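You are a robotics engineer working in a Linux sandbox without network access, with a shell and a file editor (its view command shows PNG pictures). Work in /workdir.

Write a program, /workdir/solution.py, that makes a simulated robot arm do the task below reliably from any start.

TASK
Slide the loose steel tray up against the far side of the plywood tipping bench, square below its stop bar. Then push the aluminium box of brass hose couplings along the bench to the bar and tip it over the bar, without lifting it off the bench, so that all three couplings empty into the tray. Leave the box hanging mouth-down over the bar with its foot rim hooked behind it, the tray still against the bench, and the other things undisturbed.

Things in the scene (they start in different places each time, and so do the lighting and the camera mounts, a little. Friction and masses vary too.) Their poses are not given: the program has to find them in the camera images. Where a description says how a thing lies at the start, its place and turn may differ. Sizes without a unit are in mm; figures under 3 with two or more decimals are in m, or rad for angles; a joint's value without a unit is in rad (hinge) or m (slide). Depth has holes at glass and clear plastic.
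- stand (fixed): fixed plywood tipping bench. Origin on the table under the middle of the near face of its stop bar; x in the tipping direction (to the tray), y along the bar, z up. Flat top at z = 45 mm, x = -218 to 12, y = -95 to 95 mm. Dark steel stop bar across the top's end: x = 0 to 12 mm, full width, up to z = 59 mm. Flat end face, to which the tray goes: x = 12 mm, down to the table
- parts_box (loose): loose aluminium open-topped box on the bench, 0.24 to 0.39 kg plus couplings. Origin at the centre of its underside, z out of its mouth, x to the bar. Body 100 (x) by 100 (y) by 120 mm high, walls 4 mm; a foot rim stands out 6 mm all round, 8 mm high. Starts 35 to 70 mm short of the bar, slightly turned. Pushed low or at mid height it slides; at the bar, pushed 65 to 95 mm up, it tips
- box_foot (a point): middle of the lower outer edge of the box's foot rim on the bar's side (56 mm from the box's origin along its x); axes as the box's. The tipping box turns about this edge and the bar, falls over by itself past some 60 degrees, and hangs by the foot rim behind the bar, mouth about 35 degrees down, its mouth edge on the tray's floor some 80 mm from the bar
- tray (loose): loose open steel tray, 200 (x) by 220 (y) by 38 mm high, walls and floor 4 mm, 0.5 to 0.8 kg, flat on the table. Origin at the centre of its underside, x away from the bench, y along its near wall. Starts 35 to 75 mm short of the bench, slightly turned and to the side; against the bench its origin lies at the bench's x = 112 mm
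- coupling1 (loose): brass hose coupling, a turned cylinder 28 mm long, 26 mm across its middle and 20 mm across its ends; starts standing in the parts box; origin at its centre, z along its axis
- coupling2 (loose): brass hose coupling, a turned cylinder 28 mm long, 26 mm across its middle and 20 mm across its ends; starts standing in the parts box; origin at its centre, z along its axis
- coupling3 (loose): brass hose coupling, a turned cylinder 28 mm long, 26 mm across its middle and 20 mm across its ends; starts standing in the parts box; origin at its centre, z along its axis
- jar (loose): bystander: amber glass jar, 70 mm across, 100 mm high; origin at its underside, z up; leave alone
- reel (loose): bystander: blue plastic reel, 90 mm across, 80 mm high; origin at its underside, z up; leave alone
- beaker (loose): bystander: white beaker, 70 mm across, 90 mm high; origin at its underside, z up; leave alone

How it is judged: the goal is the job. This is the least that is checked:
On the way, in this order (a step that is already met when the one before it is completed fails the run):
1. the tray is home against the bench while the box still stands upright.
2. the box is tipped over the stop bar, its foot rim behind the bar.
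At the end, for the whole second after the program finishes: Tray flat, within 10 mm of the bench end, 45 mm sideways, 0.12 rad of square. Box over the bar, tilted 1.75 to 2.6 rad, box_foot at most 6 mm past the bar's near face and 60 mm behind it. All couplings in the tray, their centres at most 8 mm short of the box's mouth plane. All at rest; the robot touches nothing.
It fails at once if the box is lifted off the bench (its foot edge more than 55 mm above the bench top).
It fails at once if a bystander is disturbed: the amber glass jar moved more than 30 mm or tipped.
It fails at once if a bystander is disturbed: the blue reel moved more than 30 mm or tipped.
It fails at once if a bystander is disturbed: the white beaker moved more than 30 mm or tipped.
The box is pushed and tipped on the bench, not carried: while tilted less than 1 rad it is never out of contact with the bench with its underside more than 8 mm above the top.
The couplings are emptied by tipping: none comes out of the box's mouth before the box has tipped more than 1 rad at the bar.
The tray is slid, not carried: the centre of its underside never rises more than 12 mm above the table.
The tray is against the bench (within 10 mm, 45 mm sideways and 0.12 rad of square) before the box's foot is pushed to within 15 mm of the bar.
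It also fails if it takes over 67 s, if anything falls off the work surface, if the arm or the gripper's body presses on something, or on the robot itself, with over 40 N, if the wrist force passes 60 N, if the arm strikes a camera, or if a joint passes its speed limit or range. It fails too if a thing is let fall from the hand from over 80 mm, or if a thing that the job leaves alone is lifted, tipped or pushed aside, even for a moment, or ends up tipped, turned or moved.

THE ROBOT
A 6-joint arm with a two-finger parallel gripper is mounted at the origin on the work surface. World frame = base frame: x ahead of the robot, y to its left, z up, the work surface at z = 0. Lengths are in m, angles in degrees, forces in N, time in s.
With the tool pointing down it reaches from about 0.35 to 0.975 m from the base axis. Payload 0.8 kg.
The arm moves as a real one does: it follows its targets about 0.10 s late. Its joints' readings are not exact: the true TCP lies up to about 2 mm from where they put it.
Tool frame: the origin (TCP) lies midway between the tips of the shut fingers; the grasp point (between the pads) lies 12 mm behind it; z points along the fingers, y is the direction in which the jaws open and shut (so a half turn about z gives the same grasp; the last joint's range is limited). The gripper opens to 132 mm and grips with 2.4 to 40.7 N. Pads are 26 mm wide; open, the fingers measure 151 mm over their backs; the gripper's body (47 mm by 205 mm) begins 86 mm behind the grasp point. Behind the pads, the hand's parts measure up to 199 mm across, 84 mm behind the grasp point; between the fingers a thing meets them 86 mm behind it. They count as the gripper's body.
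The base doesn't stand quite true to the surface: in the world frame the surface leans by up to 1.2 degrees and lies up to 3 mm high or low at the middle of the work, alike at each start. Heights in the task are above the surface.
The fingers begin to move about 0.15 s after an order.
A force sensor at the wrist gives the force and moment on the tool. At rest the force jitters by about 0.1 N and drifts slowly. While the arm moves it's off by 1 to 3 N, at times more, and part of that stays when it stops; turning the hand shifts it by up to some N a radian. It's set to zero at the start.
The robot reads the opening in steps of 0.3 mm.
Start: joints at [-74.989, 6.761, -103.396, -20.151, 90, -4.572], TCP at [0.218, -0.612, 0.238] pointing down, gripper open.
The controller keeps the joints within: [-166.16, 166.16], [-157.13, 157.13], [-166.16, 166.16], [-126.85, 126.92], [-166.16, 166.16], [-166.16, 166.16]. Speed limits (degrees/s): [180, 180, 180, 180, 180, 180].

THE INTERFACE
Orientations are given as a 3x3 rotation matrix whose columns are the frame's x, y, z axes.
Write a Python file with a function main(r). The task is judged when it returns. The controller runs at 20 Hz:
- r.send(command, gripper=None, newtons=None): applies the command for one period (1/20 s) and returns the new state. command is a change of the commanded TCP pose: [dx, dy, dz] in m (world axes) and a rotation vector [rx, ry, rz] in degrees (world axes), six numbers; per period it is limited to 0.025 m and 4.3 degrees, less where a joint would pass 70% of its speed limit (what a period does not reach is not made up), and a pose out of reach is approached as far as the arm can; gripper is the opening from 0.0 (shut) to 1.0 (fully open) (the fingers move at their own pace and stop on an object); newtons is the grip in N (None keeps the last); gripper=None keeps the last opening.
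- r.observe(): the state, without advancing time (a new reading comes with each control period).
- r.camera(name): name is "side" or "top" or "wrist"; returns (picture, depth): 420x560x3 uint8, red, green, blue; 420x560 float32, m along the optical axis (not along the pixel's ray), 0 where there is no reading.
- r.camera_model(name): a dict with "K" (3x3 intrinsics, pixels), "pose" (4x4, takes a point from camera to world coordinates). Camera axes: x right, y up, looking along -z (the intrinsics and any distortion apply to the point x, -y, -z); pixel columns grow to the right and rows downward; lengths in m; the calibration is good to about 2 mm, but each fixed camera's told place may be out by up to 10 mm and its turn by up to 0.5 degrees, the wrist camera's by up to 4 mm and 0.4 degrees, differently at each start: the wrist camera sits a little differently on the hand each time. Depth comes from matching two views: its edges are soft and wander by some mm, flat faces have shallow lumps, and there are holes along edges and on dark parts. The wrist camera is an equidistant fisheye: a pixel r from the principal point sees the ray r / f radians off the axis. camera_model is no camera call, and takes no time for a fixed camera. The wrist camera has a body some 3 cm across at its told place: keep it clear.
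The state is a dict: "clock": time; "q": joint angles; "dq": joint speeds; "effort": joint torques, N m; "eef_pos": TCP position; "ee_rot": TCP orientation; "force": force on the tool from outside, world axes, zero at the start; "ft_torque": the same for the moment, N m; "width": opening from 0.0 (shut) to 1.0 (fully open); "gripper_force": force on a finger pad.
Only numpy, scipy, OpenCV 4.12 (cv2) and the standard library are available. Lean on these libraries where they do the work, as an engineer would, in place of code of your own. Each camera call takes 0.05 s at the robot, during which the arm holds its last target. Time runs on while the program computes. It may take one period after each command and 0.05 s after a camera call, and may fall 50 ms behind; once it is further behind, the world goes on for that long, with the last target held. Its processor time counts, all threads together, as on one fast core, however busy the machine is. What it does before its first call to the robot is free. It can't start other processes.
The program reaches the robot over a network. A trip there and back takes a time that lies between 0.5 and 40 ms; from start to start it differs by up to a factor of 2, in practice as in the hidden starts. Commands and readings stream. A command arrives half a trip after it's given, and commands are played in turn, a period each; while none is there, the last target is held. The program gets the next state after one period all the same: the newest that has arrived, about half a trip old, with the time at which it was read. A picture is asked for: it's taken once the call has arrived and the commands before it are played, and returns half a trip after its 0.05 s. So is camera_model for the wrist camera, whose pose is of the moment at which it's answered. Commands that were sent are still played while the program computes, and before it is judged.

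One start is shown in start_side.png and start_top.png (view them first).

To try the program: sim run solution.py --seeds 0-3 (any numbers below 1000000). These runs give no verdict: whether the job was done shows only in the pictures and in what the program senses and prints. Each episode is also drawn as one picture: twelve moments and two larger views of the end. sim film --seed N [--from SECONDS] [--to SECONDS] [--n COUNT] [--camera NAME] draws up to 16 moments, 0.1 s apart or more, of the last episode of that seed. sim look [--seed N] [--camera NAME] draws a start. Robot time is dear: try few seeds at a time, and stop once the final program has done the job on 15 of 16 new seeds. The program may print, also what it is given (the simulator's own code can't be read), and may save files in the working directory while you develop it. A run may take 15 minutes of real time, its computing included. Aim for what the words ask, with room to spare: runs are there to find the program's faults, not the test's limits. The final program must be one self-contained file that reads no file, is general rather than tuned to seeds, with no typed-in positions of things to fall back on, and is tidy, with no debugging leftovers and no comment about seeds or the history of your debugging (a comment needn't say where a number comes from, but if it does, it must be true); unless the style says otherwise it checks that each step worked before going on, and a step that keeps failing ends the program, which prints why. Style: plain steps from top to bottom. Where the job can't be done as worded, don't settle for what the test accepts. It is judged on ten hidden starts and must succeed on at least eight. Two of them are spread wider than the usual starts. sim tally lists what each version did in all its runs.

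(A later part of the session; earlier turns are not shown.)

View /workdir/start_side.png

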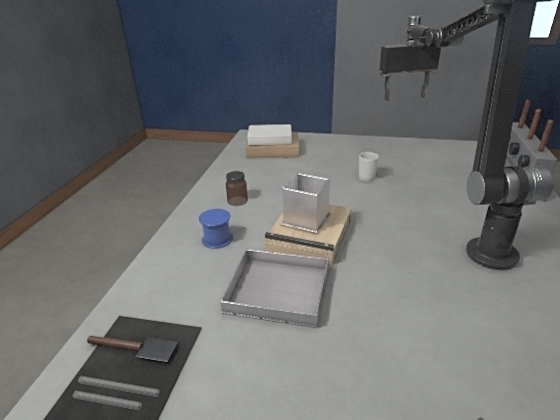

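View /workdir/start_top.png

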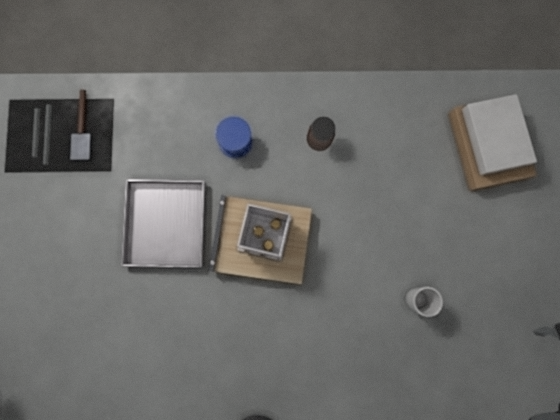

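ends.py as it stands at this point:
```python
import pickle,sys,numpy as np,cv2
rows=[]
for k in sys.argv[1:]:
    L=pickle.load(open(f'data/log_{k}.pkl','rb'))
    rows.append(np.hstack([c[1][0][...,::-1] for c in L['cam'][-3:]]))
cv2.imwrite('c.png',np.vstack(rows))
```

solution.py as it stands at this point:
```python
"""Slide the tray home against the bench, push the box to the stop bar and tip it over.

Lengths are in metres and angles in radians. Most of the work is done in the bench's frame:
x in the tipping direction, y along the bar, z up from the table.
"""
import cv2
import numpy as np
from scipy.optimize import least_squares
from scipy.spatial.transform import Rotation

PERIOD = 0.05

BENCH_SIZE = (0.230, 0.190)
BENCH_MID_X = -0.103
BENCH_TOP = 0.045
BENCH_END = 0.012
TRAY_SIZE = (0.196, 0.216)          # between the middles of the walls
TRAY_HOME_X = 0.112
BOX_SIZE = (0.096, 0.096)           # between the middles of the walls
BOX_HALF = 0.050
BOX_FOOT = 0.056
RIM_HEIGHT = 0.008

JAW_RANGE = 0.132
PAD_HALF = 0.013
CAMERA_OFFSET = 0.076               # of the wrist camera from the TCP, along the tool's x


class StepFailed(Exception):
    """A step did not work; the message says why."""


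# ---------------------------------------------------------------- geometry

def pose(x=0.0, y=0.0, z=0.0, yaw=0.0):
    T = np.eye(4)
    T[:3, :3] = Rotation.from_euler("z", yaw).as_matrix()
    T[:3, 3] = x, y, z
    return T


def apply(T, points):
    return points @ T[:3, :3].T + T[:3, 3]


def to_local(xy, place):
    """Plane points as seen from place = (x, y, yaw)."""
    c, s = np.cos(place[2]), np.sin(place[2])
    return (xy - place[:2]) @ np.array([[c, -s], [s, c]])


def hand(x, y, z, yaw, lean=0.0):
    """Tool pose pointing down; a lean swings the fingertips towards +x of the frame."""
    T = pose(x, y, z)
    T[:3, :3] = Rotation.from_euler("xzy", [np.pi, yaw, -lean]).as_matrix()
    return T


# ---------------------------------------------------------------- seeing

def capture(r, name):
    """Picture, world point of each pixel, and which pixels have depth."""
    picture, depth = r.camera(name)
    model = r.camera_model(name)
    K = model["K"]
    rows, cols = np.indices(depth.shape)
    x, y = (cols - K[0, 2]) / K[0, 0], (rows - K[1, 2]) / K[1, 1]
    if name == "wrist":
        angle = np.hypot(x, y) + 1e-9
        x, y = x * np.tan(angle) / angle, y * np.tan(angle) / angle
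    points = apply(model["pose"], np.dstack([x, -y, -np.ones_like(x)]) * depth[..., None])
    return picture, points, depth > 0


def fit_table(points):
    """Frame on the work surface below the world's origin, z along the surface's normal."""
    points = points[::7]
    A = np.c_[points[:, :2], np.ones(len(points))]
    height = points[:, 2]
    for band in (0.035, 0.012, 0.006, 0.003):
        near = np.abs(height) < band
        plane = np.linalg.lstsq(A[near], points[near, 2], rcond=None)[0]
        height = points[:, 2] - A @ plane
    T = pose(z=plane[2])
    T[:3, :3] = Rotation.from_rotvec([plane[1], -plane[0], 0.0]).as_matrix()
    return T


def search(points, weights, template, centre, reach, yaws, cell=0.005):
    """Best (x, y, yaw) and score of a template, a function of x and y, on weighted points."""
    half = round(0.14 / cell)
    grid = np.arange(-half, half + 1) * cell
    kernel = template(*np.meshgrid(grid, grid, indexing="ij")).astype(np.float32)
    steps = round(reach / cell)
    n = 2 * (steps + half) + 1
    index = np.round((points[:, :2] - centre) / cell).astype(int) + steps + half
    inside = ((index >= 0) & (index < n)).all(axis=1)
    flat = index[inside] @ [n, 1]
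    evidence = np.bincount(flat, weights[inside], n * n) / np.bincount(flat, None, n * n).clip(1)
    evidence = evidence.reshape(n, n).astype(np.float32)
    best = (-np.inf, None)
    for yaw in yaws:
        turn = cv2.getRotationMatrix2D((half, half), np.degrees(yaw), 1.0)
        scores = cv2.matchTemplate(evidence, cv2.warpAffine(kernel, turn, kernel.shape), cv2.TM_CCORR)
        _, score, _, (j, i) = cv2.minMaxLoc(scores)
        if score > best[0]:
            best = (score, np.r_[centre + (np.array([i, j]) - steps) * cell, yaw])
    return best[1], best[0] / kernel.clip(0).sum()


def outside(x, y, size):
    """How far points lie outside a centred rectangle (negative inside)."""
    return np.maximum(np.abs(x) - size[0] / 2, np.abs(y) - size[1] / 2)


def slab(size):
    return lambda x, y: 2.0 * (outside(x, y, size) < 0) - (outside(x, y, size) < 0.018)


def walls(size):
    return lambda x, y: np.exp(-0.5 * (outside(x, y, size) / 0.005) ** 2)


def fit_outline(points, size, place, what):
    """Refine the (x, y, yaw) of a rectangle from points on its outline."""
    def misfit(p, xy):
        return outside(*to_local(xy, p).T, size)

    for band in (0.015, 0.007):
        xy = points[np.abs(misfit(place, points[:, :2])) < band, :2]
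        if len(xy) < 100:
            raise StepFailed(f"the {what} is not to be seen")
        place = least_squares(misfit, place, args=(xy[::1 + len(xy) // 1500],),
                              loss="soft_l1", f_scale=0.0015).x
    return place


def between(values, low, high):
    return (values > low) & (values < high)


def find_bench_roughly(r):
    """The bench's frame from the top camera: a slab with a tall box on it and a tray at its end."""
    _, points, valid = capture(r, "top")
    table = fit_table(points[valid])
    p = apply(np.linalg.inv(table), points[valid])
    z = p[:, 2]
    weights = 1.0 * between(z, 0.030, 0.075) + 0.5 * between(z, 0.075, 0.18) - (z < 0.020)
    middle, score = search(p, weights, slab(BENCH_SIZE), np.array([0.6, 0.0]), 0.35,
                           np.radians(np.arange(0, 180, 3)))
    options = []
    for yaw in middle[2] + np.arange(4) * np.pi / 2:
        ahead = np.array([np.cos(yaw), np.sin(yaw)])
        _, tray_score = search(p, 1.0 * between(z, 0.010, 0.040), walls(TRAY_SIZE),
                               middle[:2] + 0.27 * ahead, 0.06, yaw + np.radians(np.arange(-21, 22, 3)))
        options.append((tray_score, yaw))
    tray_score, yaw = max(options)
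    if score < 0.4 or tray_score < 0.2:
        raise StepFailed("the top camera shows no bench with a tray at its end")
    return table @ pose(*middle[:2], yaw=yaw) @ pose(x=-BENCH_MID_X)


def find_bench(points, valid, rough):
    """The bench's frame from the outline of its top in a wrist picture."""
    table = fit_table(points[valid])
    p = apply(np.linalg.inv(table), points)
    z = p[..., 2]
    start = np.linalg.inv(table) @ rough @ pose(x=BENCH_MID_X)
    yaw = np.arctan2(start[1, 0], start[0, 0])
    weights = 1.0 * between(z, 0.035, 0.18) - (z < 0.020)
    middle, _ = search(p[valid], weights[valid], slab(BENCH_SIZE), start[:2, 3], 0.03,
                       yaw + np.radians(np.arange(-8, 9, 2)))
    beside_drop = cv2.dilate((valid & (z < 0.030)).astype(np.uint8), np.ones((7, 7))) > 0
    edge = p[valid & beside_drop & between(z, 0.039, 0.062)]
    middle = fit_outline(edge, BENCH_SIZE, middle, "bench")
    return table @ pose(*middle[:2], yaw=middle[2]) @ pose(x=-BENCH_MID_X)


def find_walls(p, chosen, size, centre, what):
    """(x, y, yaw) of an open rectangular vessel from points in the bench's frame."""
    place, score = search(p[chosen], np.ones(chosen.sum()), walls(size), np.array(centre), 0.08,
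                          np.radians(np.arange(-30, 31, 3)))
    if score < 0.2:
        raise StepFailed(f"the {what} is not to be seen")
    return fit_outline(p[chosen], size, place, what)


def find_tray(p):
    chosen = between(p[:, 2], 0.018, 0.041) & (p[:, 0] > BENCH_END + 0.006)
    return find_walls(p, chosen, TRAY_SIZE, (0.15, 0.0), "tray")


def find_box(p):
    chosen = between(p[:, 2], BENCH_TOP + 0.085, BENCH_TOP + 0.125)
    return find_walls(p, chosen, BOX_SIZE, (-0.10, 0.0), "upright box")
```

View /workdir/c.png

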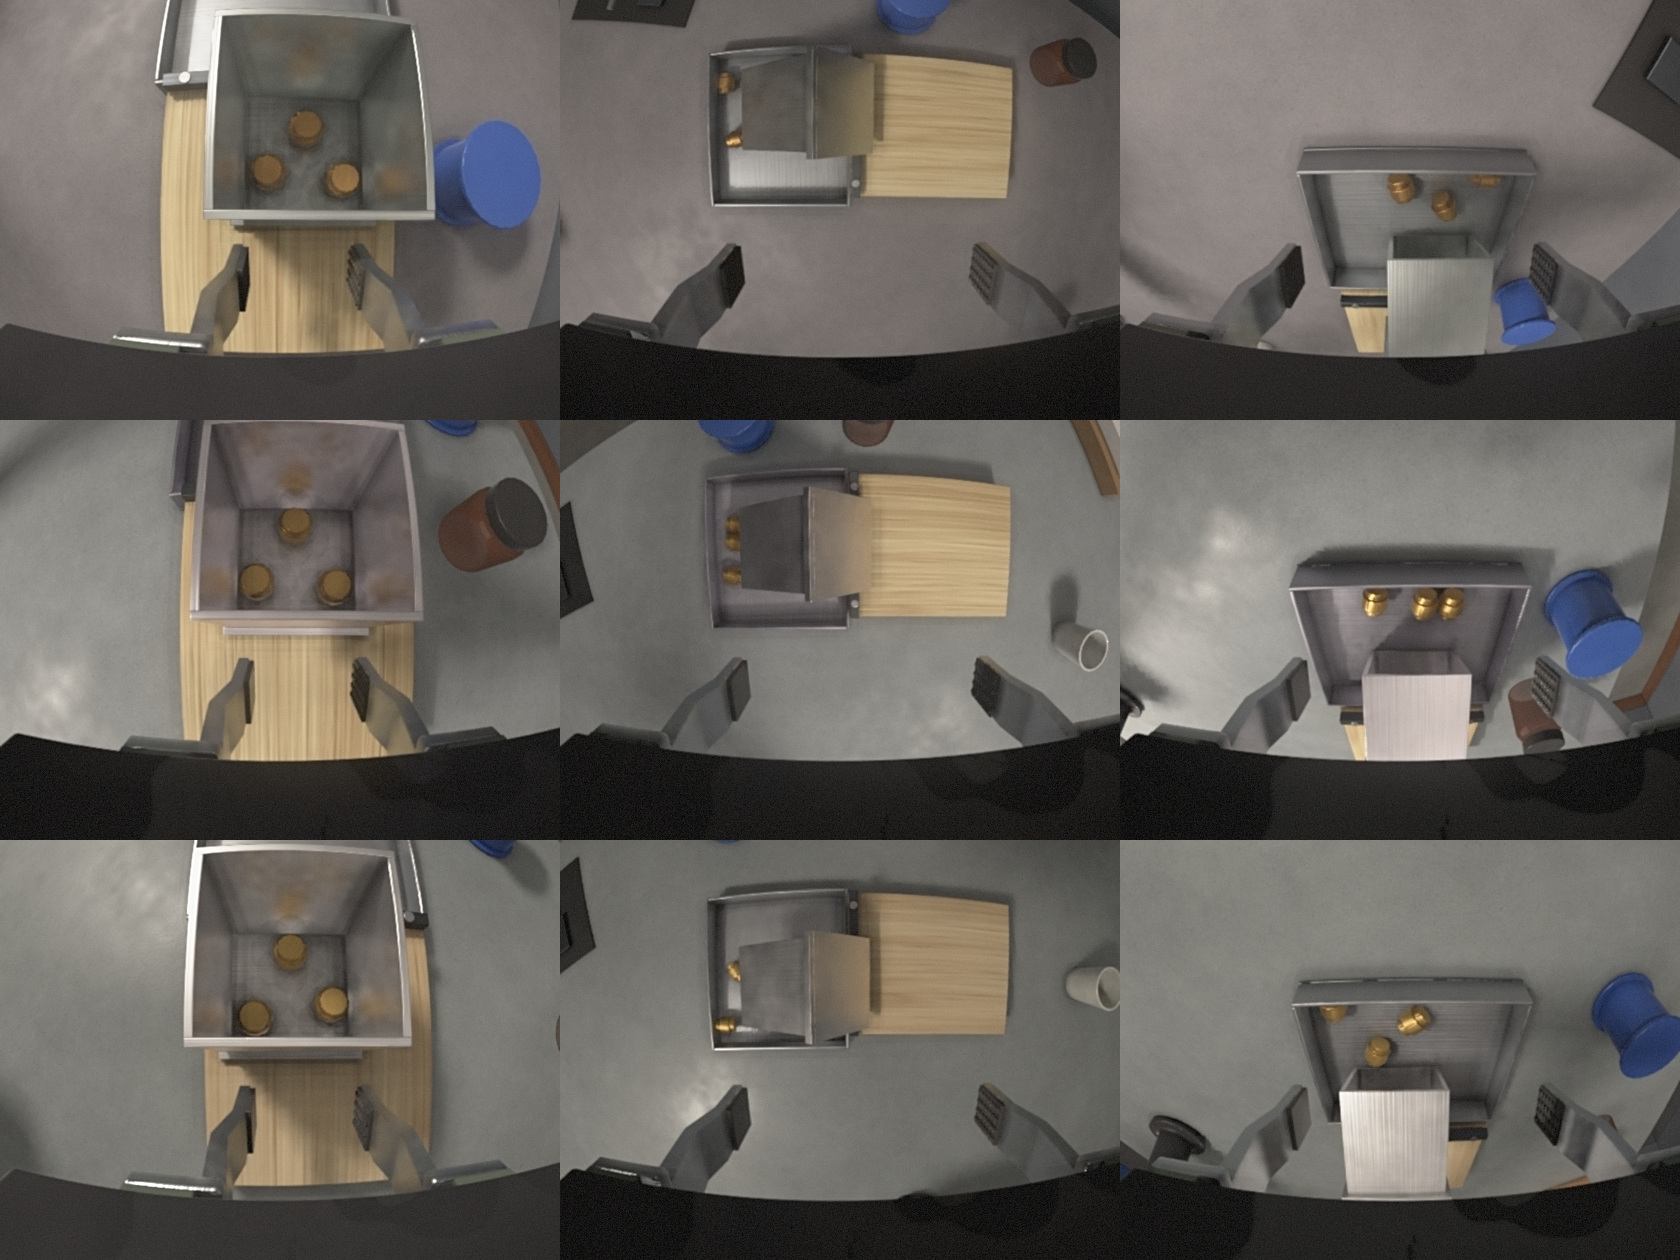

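```bash
cd /workdir; python3 - <<'E'
h=open('head.txt').read()
h=h.replace('''from scipy.optimize import least_squares
''','''from scipy.cluster.vq import kmeans
from scipy.optimize import least_squares
from scipy.spatial.distance import cdist, pdist
''')
h=h.replace('''PERIOD = 0.05
''','''PERIOD = 0.05
ATTEMPTS = 2
LAST_LOOK = 62.0                    # no more waiting after this time on the clock
''')
h=h.replace('''BOX_HALF = 0.050
BOX_FOOT = 0.056
RIM_HEIGHT = 0.008
''','''BOX_HALF = 0.050
BOX_HEIGHT = 0.120
BOX_FOOT = 0.056
BOX_DEPTH = BOX_FOOT + BOX_HALF     # from the foot's front edge to the rear face
RIM_HEIGHT = 0.008
COUPLINGS = 3
''')
h=h.replace('''along the tool's x
''','''along the tool's x

GRIP_HEIGHT = 0.014                 # of the fingertips above the table, on the tray's wall
PUSH_HEIGHT = 0.040                 # of the fingertips up the box's rear face, to slide it
TIP_HEIGHTS = (0.072, 0.100)        # the same, at the start and the end of tipping
TIP_ANGLE = np.radians(72)          # well past the tilt at which the box falls by itself
LEAN = np.radians(15)               # so that only the fingertips meet the box
PUSH_OPENING = 0.055                # two fingers apart square the box up as they push
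''')
h=h.replace('''    return T


# ---------------------------------------------------------------- seeing''','''    return T


def fingertips(x, y, height):
    """Hand pose with the leading corners of the fingertips at x and a height above the bench."""
    return hand(x, y, BENCH_TOP + height, 0.0, LEAN) @ pose(x=-PAD_HALF)


def between(values, low, high):
    return (values > low) & (values < high)


# ---------------------------------------------------------------- seeing''')
h=h.replace('''def between(values, low, high):
    return (values > low) & (values < high)


def find_bench_roughly''','def find_bench_roughly')
h=h[:h.index('def find_walls')]+'''def find_walls(points, size, near, what):
    """(x, y, yaw) of a rectangle of thin walls that lies somewhere near the given place."""
    place, score = search(points, np.ones(len(points)), walls(size), np.array(near[:2]), 0.08,
                          near[2] + np.radians(np.arange(-30, 31, 3)))
    if score < 0.2:
        raise StepFailed(f"the {what} is not to be seen")
    return fit_outline(points, size, place, what)


def find_tray(p):
    chosen = between(p[:, 2], 0.018, 0.041) & (p[:, 0] > BENCH_END + 0.006)
    return find_walls(p[chosen], TRAY_SIZE, (TRAY_HOME_X + 0.04, 0.0, 0.0), "tray")


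def find_box(p):
    chosen = between(p[:, 2] - BENCH_TOP, 0.085, 0.125) & (p[:, 0] < 0.0)
    return find_walls(p[chosen], BOX_SIZE, (BENCH_MID_X, 0.0, 0.0), "upright box")


def find_tipped_box(p, y):
    """The tipped box seen from the side: its centre's x and z, and the slope of its axis."""
    chosen = (np.abs(p[:, 1] - y) < 0.035) & between(p[:, 2], 0.075, 0.175)
    return find_walls(p[chosen][:, [0, 2]], (BOX_HEIGHT, 2 * BOX_HALF),
                      (BOX_HEIGHT / 2, BOX_HEIGHT / 2, np.radians(-35)), "tipped box")


def find_couplings(colours, p, tray):
    """Centres of the couplings in the tray, or None unless all of them are seen there."""
    hue, saturation, _ = cv2.cvtColor(colours[None], cv2.COLOR_RGB2HSV)[0].T
    in_tray = outside(*to_local(p[:, :2], tray).T, TRAY_SIZE) < 0.004
    brass = p[between(hue, 7, 32) & (saturation > 100) & between(p[:, 2], 0.018, 0.06)
              & in_tray & (p[:, 0] > BENCH_END + 0.02)]
    if len(brass) < 50 * COUPLINGS:
        return None
    centres, _ = kmeans(brass, COUPLINGS, seed=np.random.default_rng(0))
    return centres if len(centres) == COUPLINGS and pdist(centres).min() > 0.019 else None
'''
t=open('tail.txt').read()
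t=t[:t.index('# ---------------------------------------------------------------- the job')]
t=t.replace('''        """Hold still; returns the mean force over the last 0.2 s."""
        forces = []
        for _ in range(round(seconds / PERIOD)):
            self.state = self.r.send(np.zeros(6))
            forces.append(self.force())
        return np.mean(forces[-4:], axis=0)
''','''        for _ in range(round(seconds / PERIOD)):
            self.state = self.r.send(np.zeros(6))

    def settle(self, seconds=0.6):
        self.wait(seconds)
        if np.linalg.norm(self.state["eef_pos"] - self.target[:3, 3]) > 0.02:
            raise StepFailed("the arm did not get to where it was sent")
''')
t=t.replace('''    def shift(self, x=0.0, y=0.0, z=0.0, **how):
        self.move(pose(x, y, z) @ self.commanded(), **how)
''','''    def shift(self, x=0.0, z=0.0, speed=0.1):
        self.move(pose(x=x, z=z) @ self.commanded(), speed)
''')
t=t.replace('''    def push(self, distance, speed, rest, newtons):
        """Creep along x until the resistance reaches the given force; returns whether it did."""
        way = np.sign(distance)
''','''    def push(self, distance, speed, newtons):
        """Creep along x until the resistance has grown by the given force; returns whether it did."""
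        way = np.sign(distance)
        rest = self.force()
''')
t+='''# ---------------------------------------------------------------- the steps

def outward_yaw(arm):
    """Hand yaw with the jaws along the bench and the wrist camera on the side away from the base."""
    return np.sign(arm.frame[:2, 1] @ arm.frame[:2, 3]) * np.pi / 2


def go_above(arm):
    """Open the hand and hold the wrist camera over the stop bar."""
    yaw = outward_yaw(arm)
    arm.jaws(JAW_RANGE)
    arm.move(hand(0.02, -CAMERA_OFFSET * np.sin(yaw), 0.30, yaw))
    arm.settle(0.8)


def look(arm):
    """Colours of the wrist camera's points, and their places in the bench's frame."""
    picture, points, valid = capture(arm.r, "wrist")
    return picture[valid], apply(np.linalg.inv(arm.frame), points[valid])


def is_home(tray):
    return abs(tray[0] - TRAY_HOME_X) < 0.005 and abs(tray[1]) < 0.020 and abs(tray[2]) < 0.05


def slide_tray(arm, tray):
    """Pinch the tray's far wall, line the tray up and slide it until it meets the bench."""
    yaw = outward_yaw(arm)
    at_wall = pose(tray[0], tray[1], yaw=tray[2]) @ hand(TRAY_SIZE[0] / 2, 0.0, GRIP_HEIGHT, yaw)
    arm.jaws(0.050)
    arm.move(pose(z=0.06) @ at_wall)
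    arm.settle(0.4)
    arm.move(at_wall, speed=0.06, limit=12.0)
    arm.settle(0.4)
    arm.jaws(0.0, newtons=25.0)
    arm.wait(0.6)
    if between(arm.state["width"] * JAW_RANGE, 0.002, 0.008):
        home = hand(TRAY_HOME_X + TRAY_SIZE[0] / 2, 0.0, arm.position()[2], yaw)
        arm.move(pose(x=0.012) @ home, speed=0.03, limit=25.0)
        arm.push(-0.040, speed=0.015, newtons=5.5)
    # The arm springs forward as the grip lets go: ease off and open wide, to rise clear of the wall.
    arm.jaws(0.110)
    arm.shift(x=0.012)
    arm.wait(0.6)
    arm.shift(z=0.10)


def push_box(arm, box):
    """Push the box low down until the bar stops it; returns the x of its rear face there."""
    start, y = box[0] - BOX_HALF - 0.022, box[1]
    arm.jaws(PUSH_OPENING)
    arm.move(fingertips(start - 0.01, y, BOX_HEIGHT + 0.05))
    arm.move(fingertips(start, y, PUSH_HEIGHT), speed=0.10, limit=12.0)
    arm.settle(0.5)
    for _ in range(ATTEMPTS):
        distance = -BOX_DEPTH + 0.030 - arm.position()[0] - PAD_HALF
        stopped = arm.push(distance, speed=0.020, newtons=8.0)
        rear = arm.position()[0] + PAD_HALF * np.cos(LEAN)
        if stopped and abs(rear + BOX_DEPTH) < 0.012:
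            arm.move(fingertips(rear - 0.015, y, PUSH_HEIGHT), speed=0.05)
            return rear
    raise StepFailed("the box did not come up against the stop bar")


def tip_box(arm, rear, y):
    """Push the box over along an arc about its foot.

    The fingertips creep up its rear face as it turns, so their friction cannot wedge it.
    """
    start = rear + 0.003
    arm.move(fingertips(rear - 0.015, y, TIP_HEIGHTS[0]), speed=0.06)
    arm.move(fingertips(start, y, TIP_HEIGHTS[0]), speed=0.03)
    rest = arm.force()
    for tilt, height in np.linspace((0.0, TIP_HEIGHTS[0]), (TIP_ANGLE, TIP_HEIGHTS[1]), 80):
        c, s = np.cos(tilt), np.sin(tilt)
        arm.step(fingertips(start + BOX_DEPTH * (1 - c) + (height - RIM_HEIGHT) * s, y,
                            BOX_DEPTH * s + height * c))
        if np.linalg.norm(arm.force() - rest) > 25.0:
            raise StepFailed("the box jammed while tipping")
    arm.shift(z=0.07)


def is_upright(p):
    """Whether something as tall as the box still stands on the bench."""
    on_bench = between(p[:, 0], -BOX_DEPTH - 0.05, -BOX_HALF) & (np.abs(p[:, 1]) < BENCH_SIZE[1] / 2)
    return np.sum(on_bench & between(p[:, 2] - BENCH_TOP, 0.085, 0.125)) > 300


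def check_hanging(tipped):
    tilt = np.pi / 2 - tipped[2]
    foot = apply(pose(*tipped[:2], yaw=tipped[2]), np.array([-BOX_HEIGHT / 2, -BOX_FOOT, 0.0]))
    if not (between(tilt, 1.85, 2.5) and between(foot[0], -0.05, 0.004)):
        raise StepFailed(f"the box is not hooked on the bar: tilt {tilt:.2f}, foot at x = {foot[0]:.3f}")


def check_emptied(arm, tray, tipped):
    """Look at the box's mouth from beyond the tray until all the couplings lie still outside it."""
    arm.move(hand(0.20, tray[1], 0.20, 0.0, lean=-0.4))
    arm.settle(0.8)
    before = None
    while True:
        centres = find_couplings(*look(arm), tray)
        if centres is None:
            trouble = "not all the couplings are to be seen in the tray"
        elif to_local(centres[:, [0, 2]], tipped)[:, 0].min() < BOX_HEIGHT / 2 - 0.008:
            trouble = "a coupling is still in the box's mouth"
        elif before is None or cdist(centres, before).min(axis=1).max() > 0.002:
            trouble = "the couplings keep rolling"
        else:
            return
        if arm.state["clock"] > LAST_LOOK:
            raise StepFailed(trouble)
        before = centres
        arm.wait(1.5)


def do_job(r):
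    arm = Arm(r)

    # Find the bench: roughly from the top camera, then closely from the wrist.
    arm.frame = find_bench_roughly(r)
    go_above(arm)
    _, points, valid = capture(r, "wrist")
    arm.frame = find_bench(points, valid, arm.frame)
    p = apply(np.linalg.inv(arm.frame), points[valid])
    tray = find_tray(p)

    # Slide the tray home.
    for _ in range(ATTEMPTS):
        slide_tray(arm, tray)
        go_above(arm)
        _, p = look(arm)
        tray = find_tray(p)
        if is_home(tray):
            break
    else:
        raise StepFailed("the tray would not go home against the bench")

    # Push the box to the bar and tip it over.
    for _ in range(ATTEMPTS):
        box = find_box(p)
        rear = push_box(arm, box)
        tip_box(arm, rear, box[1])
        go_above(arm)
        _, p = look(arm)
        if not is_upright(p):
            break
    else:
        raise StepFailed("the box would not tip over")

    # See that everything has ended up as it should.
    tipped = find_tipped_box(p, box[1])
    check_hanging(tipped)
    tray = find_tray(p)
    if not is_home(tray):
        raise StepFailed("the tray was knocked away from the bench")
    check_emptied(arm, tray, tipped)


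def main(r):
    try:
        do_job(r)
        print("Done: tray home, box hanging on the bar, all couplings in the tray.")
    except StepFailed as why:
        print(f"Stopped: {why}.")
'''
open('solution.py','w').write(h+t)
E
cat > off2.py <<'E'
import pickle,sys,glob,numpy as np,cv2
from solution import *
np.set_printoptions(precision=1,suppress=True,linewidth=200)
class F:
    def __init__(s,c): s.c=c
    def camera(s,n): return s.c[1]
    def camera_model(s,n): return s.c[2]
for k in sys.argv[1:]:
    L=pickle.load(open(f'data/log_{k}.pkl','rb'));B=L['frame']
    def lk(c):
        im,P,v=capture(F(c),'wrist');return im[v],apply(np.linalg.inv(B),P[v])
    p=lk(L['cam'][2])[1];box=find_box(p);print(k,is_upright(p))
    p=lk(L['cam'][-2])[1];t=find_tipped_box(p,box[1]);tray=find_tray(p)
    print(is_upright(p),t*1000,np.pi/2-t[2],apply(pose(*t[:2],yaw=t[2]),np.array([-.06,-.056,0]))*1000)
    c=find_couplings(*lk(L['cam'][-1]),tray);print(c*1000,to_local(c[:,[0,2]],t)[:,0]*1000-60)
E
python3 off2.py 364337 366193 387018
```

```text
364337 True
False [  68.    79.7 -652.8] 2.223645934840897 [-13.6  71.6   0. ]
[[190.5 -65.6  27.9]
 [177.1  14.5  25.7]
 [150.8 -29.5  25.4]] [68.7 59.4 38.7]
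366193 True
False [  69.    79.5 -652. ] 2.2228370286352352 [-12.7  71.4   0. ]
[[177.3 -36.   24.3]
 [178.4 -10.8  24.5]
 [184.3  36.1  24.3]] [59.6 60.3 65.1]
387018 True
False [  69.6   78.3 -643.3] 2.214064039316607 [-12.   69.5   0. ]
[[195.7  73.3  25. ]
 [178.9  -1.   23. ]
 [136.8  36.2  23.6]] [72.9 60.6 26.6]
```

```bash
cd /workdir; cat > stats.py <<'E'
import pickle,sys,glob,numpy as np,cv2
from solution import *
np.set_printoptions(precision=0,suppress=True,linewidth=200)
class F:
    def __init__(s,c): s.c=c
    def camera(s,n): return s.c[1]
    def camera_model(s,n): return s.c[2]
ims=[]
for k in sys.argv[1:]:
  L=pickle.load(open(f'data/log_{k}.pkl','rb'));B=L['frame']
  ims.append(L['cam'][-1][1][0][...,::-1])
  try:
    def lk(c):
        im,P,v=capture(F(c),'wrist');return im[v],apply(np.linalg.inv(B),P[v])
    p=lk(L['cam'][1])[1];t0=find_tray(p);b0=find_box(p)
    tall=p[between(p[:,2],.065,.11)&(abs(p[:,1])>.11)]
    print(k,'bench',B[:2,3]*1e3,round(np.degrees(np.arctan2(B[1,0],B[0,0]))),'tray0',t0*1e3,'box0',b0*1e3,'ncam',len(L['cam']))
    p=lk(L['cam'][2])[1];box=find_box(p);t1=find_tray(p)
    cl=[np.percentile(outside(*to_local(tall[:,:2],t).T,(.2,.22)),.5)*1e3 for t in (t0,t1)]
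    p=lk(L['cam'][3])[1];t=find_tipped_box(p,box[1]);tray=find_tray(p)
    c=find_couplings(*lk(L['cam'][-1]),tray)
    S=[s for _,s in L['s']];g=[(s['eef_pos']-B[:3,3])@B[:3,2] for s in S if s['width']<.04]
    print('   tray',t1*1e3,tray*1e3,'clear',np.array(cl),'rise %.1f z %.1f'%((max(g)-g[0])*1e3,g[0]*1e3),'tilt %.2f'%(np.pi/2-t[2]),'foot',apply(pose(*t[:2],yaw=t[2]),np.array([-.06,-.056,0]))[:2]*1000,'out',to_local(c[:,[0,2]],t)[:,0]*1000-60)
  except Exception as e: print(k,'ERR',repr(e))
while len(ims)%3: ims.append(ims[0]*0)
cv2.imwrite('c.png',np.vstack([np.hstack(ims[i:i+3]) for i in range(0,len(ims),3)]))
E
cat solution.py wrap.txt > dev.py; sim run dev.py --seeds 10-15 | tee out.txt | grep -v drawn; python3 stats.py $(grep ' log ' out.txt | awk '{print $2}')
```

View /workdir/c.png

```text
seed 10: ran (39.51 s, 0.38 s of it while the program computed)
  peaks (forces smoothed over 0.04 s; joint_speed as a share of its limit): {'wrist_N': 8.91, 'joint_speed': 0.49}
  printed:
    Done: tray home, box hanging on the bar, all couplings in the tray.
    log 403380
seed 11: ran (37.77 s, 0.28 s of it while the program computed)
  peaks (forces smoothed over 0.04 s; joint_speed as a share of its limit): {'wrist_N': 11.18, 'joint_speed': 0.52}
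  printed:
    Done: tray home, box hanging on the bar, all couplings in the tray.
    log 371038
seed 12: ran (38.84 s, 0.38 s of it while the program computed)
  peaks (forces smoothed over 0.04 s; joint_speed as a share of its limit): {'wrist_N': 10.64, 'joint_speed': 0.51}
  printed:
    Done: tray home, box hanging on the bar, all couplings in the tray.
    log 383975
seed 13: ran (37.93 s, 0.33 s of it while the program computed)
  peaks (forces smoothed over 0.04 s; joint_speed as a share of its limit): {'wrist_N': 10.48, 'joint_speed': 0.54}
  printed:
    Done: tray home, box hanging on the bar, all couplings in the tray.
    log 400513
seed 14: ran (38.36 s, 0.28 s of it while the program computed)
  peaks (forces smoothed over 0.04 s; joint_speed as a share of its limit): {'wrist_N': 12.11, 'joint_speed': 0.45}
  printed:
    Done: tray home, box hanging on the bar, all couplings in the tray.
    log 396985
seed 15: ran (39.91 s, 0.28 s of it while the program computed)
  peaks (forces smoothed over 0.04 s; joint_speed as a share of its limit): {'wrist_N': 10.78, 'joint_speed': 0.55}
  printed:
    Done: tray home, box hanging on the bar, all couplings in the tray.
    log 375921
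6 run
403380 bench [ 620. -105.] 77 tray0 [168. -16. 108.] box0 [-108.   16.  -49.] ncam 6
   tray [112.   1.  -0.] [112.   2.   2.] clear [143.  74.] rise 4.4 z 17.0 tilt 2.23 foot [-13.  72.] out [71. 53. 39.]
371038 bench [516. -63.] 73 tray0 [ 153.   16. -113.] box0 [-91.   5.   6.] ncam 6
   tray [111.   4.  -7.] [111.   4.  -5.] clear [56. 47.] rise 3.9 z 17.3 tilt 2.21 foot [-13.  70.] out [55. 60. 43.]
383975 bench [585. 105.] 78 tray0 [ 160.  -12. -113.] box0 [-92.  12.  20.] ncam 6
   tray [110.   2.   6.] [110.   2.   2.] clear [73. 53.] rise 4.4 z 17.6 tilt 2.24 foot [-14.  72.] out [40. 32. 42.]
400513 bench [533.  87.] 82 tray0 [ 149.   12. -150.] box0 [-91.  14.  91.] ncam 6
   tray [111.   4.   3.] [111.   4.   5.] clear [31. 33.] rise 2.3 z 17.7 tilt 2.23 foot [-14.  72.] out [76. 77. 44.]
396985 bench [ 467. -125.] 103 tray0 [172.   1.  65.] box0 [-107.    3. -130.] ncam 6
   tray [111.   3. -12.] [111.   3.  -4.] clear [60. 62.] rise 1.0 z 16.5 tilt 2.21 foot [-13.  69.] out [42. 54. 62.]
375921 bench [508. 128.] 73 tray0 [171. -16. -39.] box0 [-107.   15.  111.] ncam 6
   tray [113.   3.   7.] [112.   3.   4.] clear [69. 50.] rise 6.7 z 17.3 tilt 2.24 foot [-14.  74.] out [35. 58. 60.]
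```

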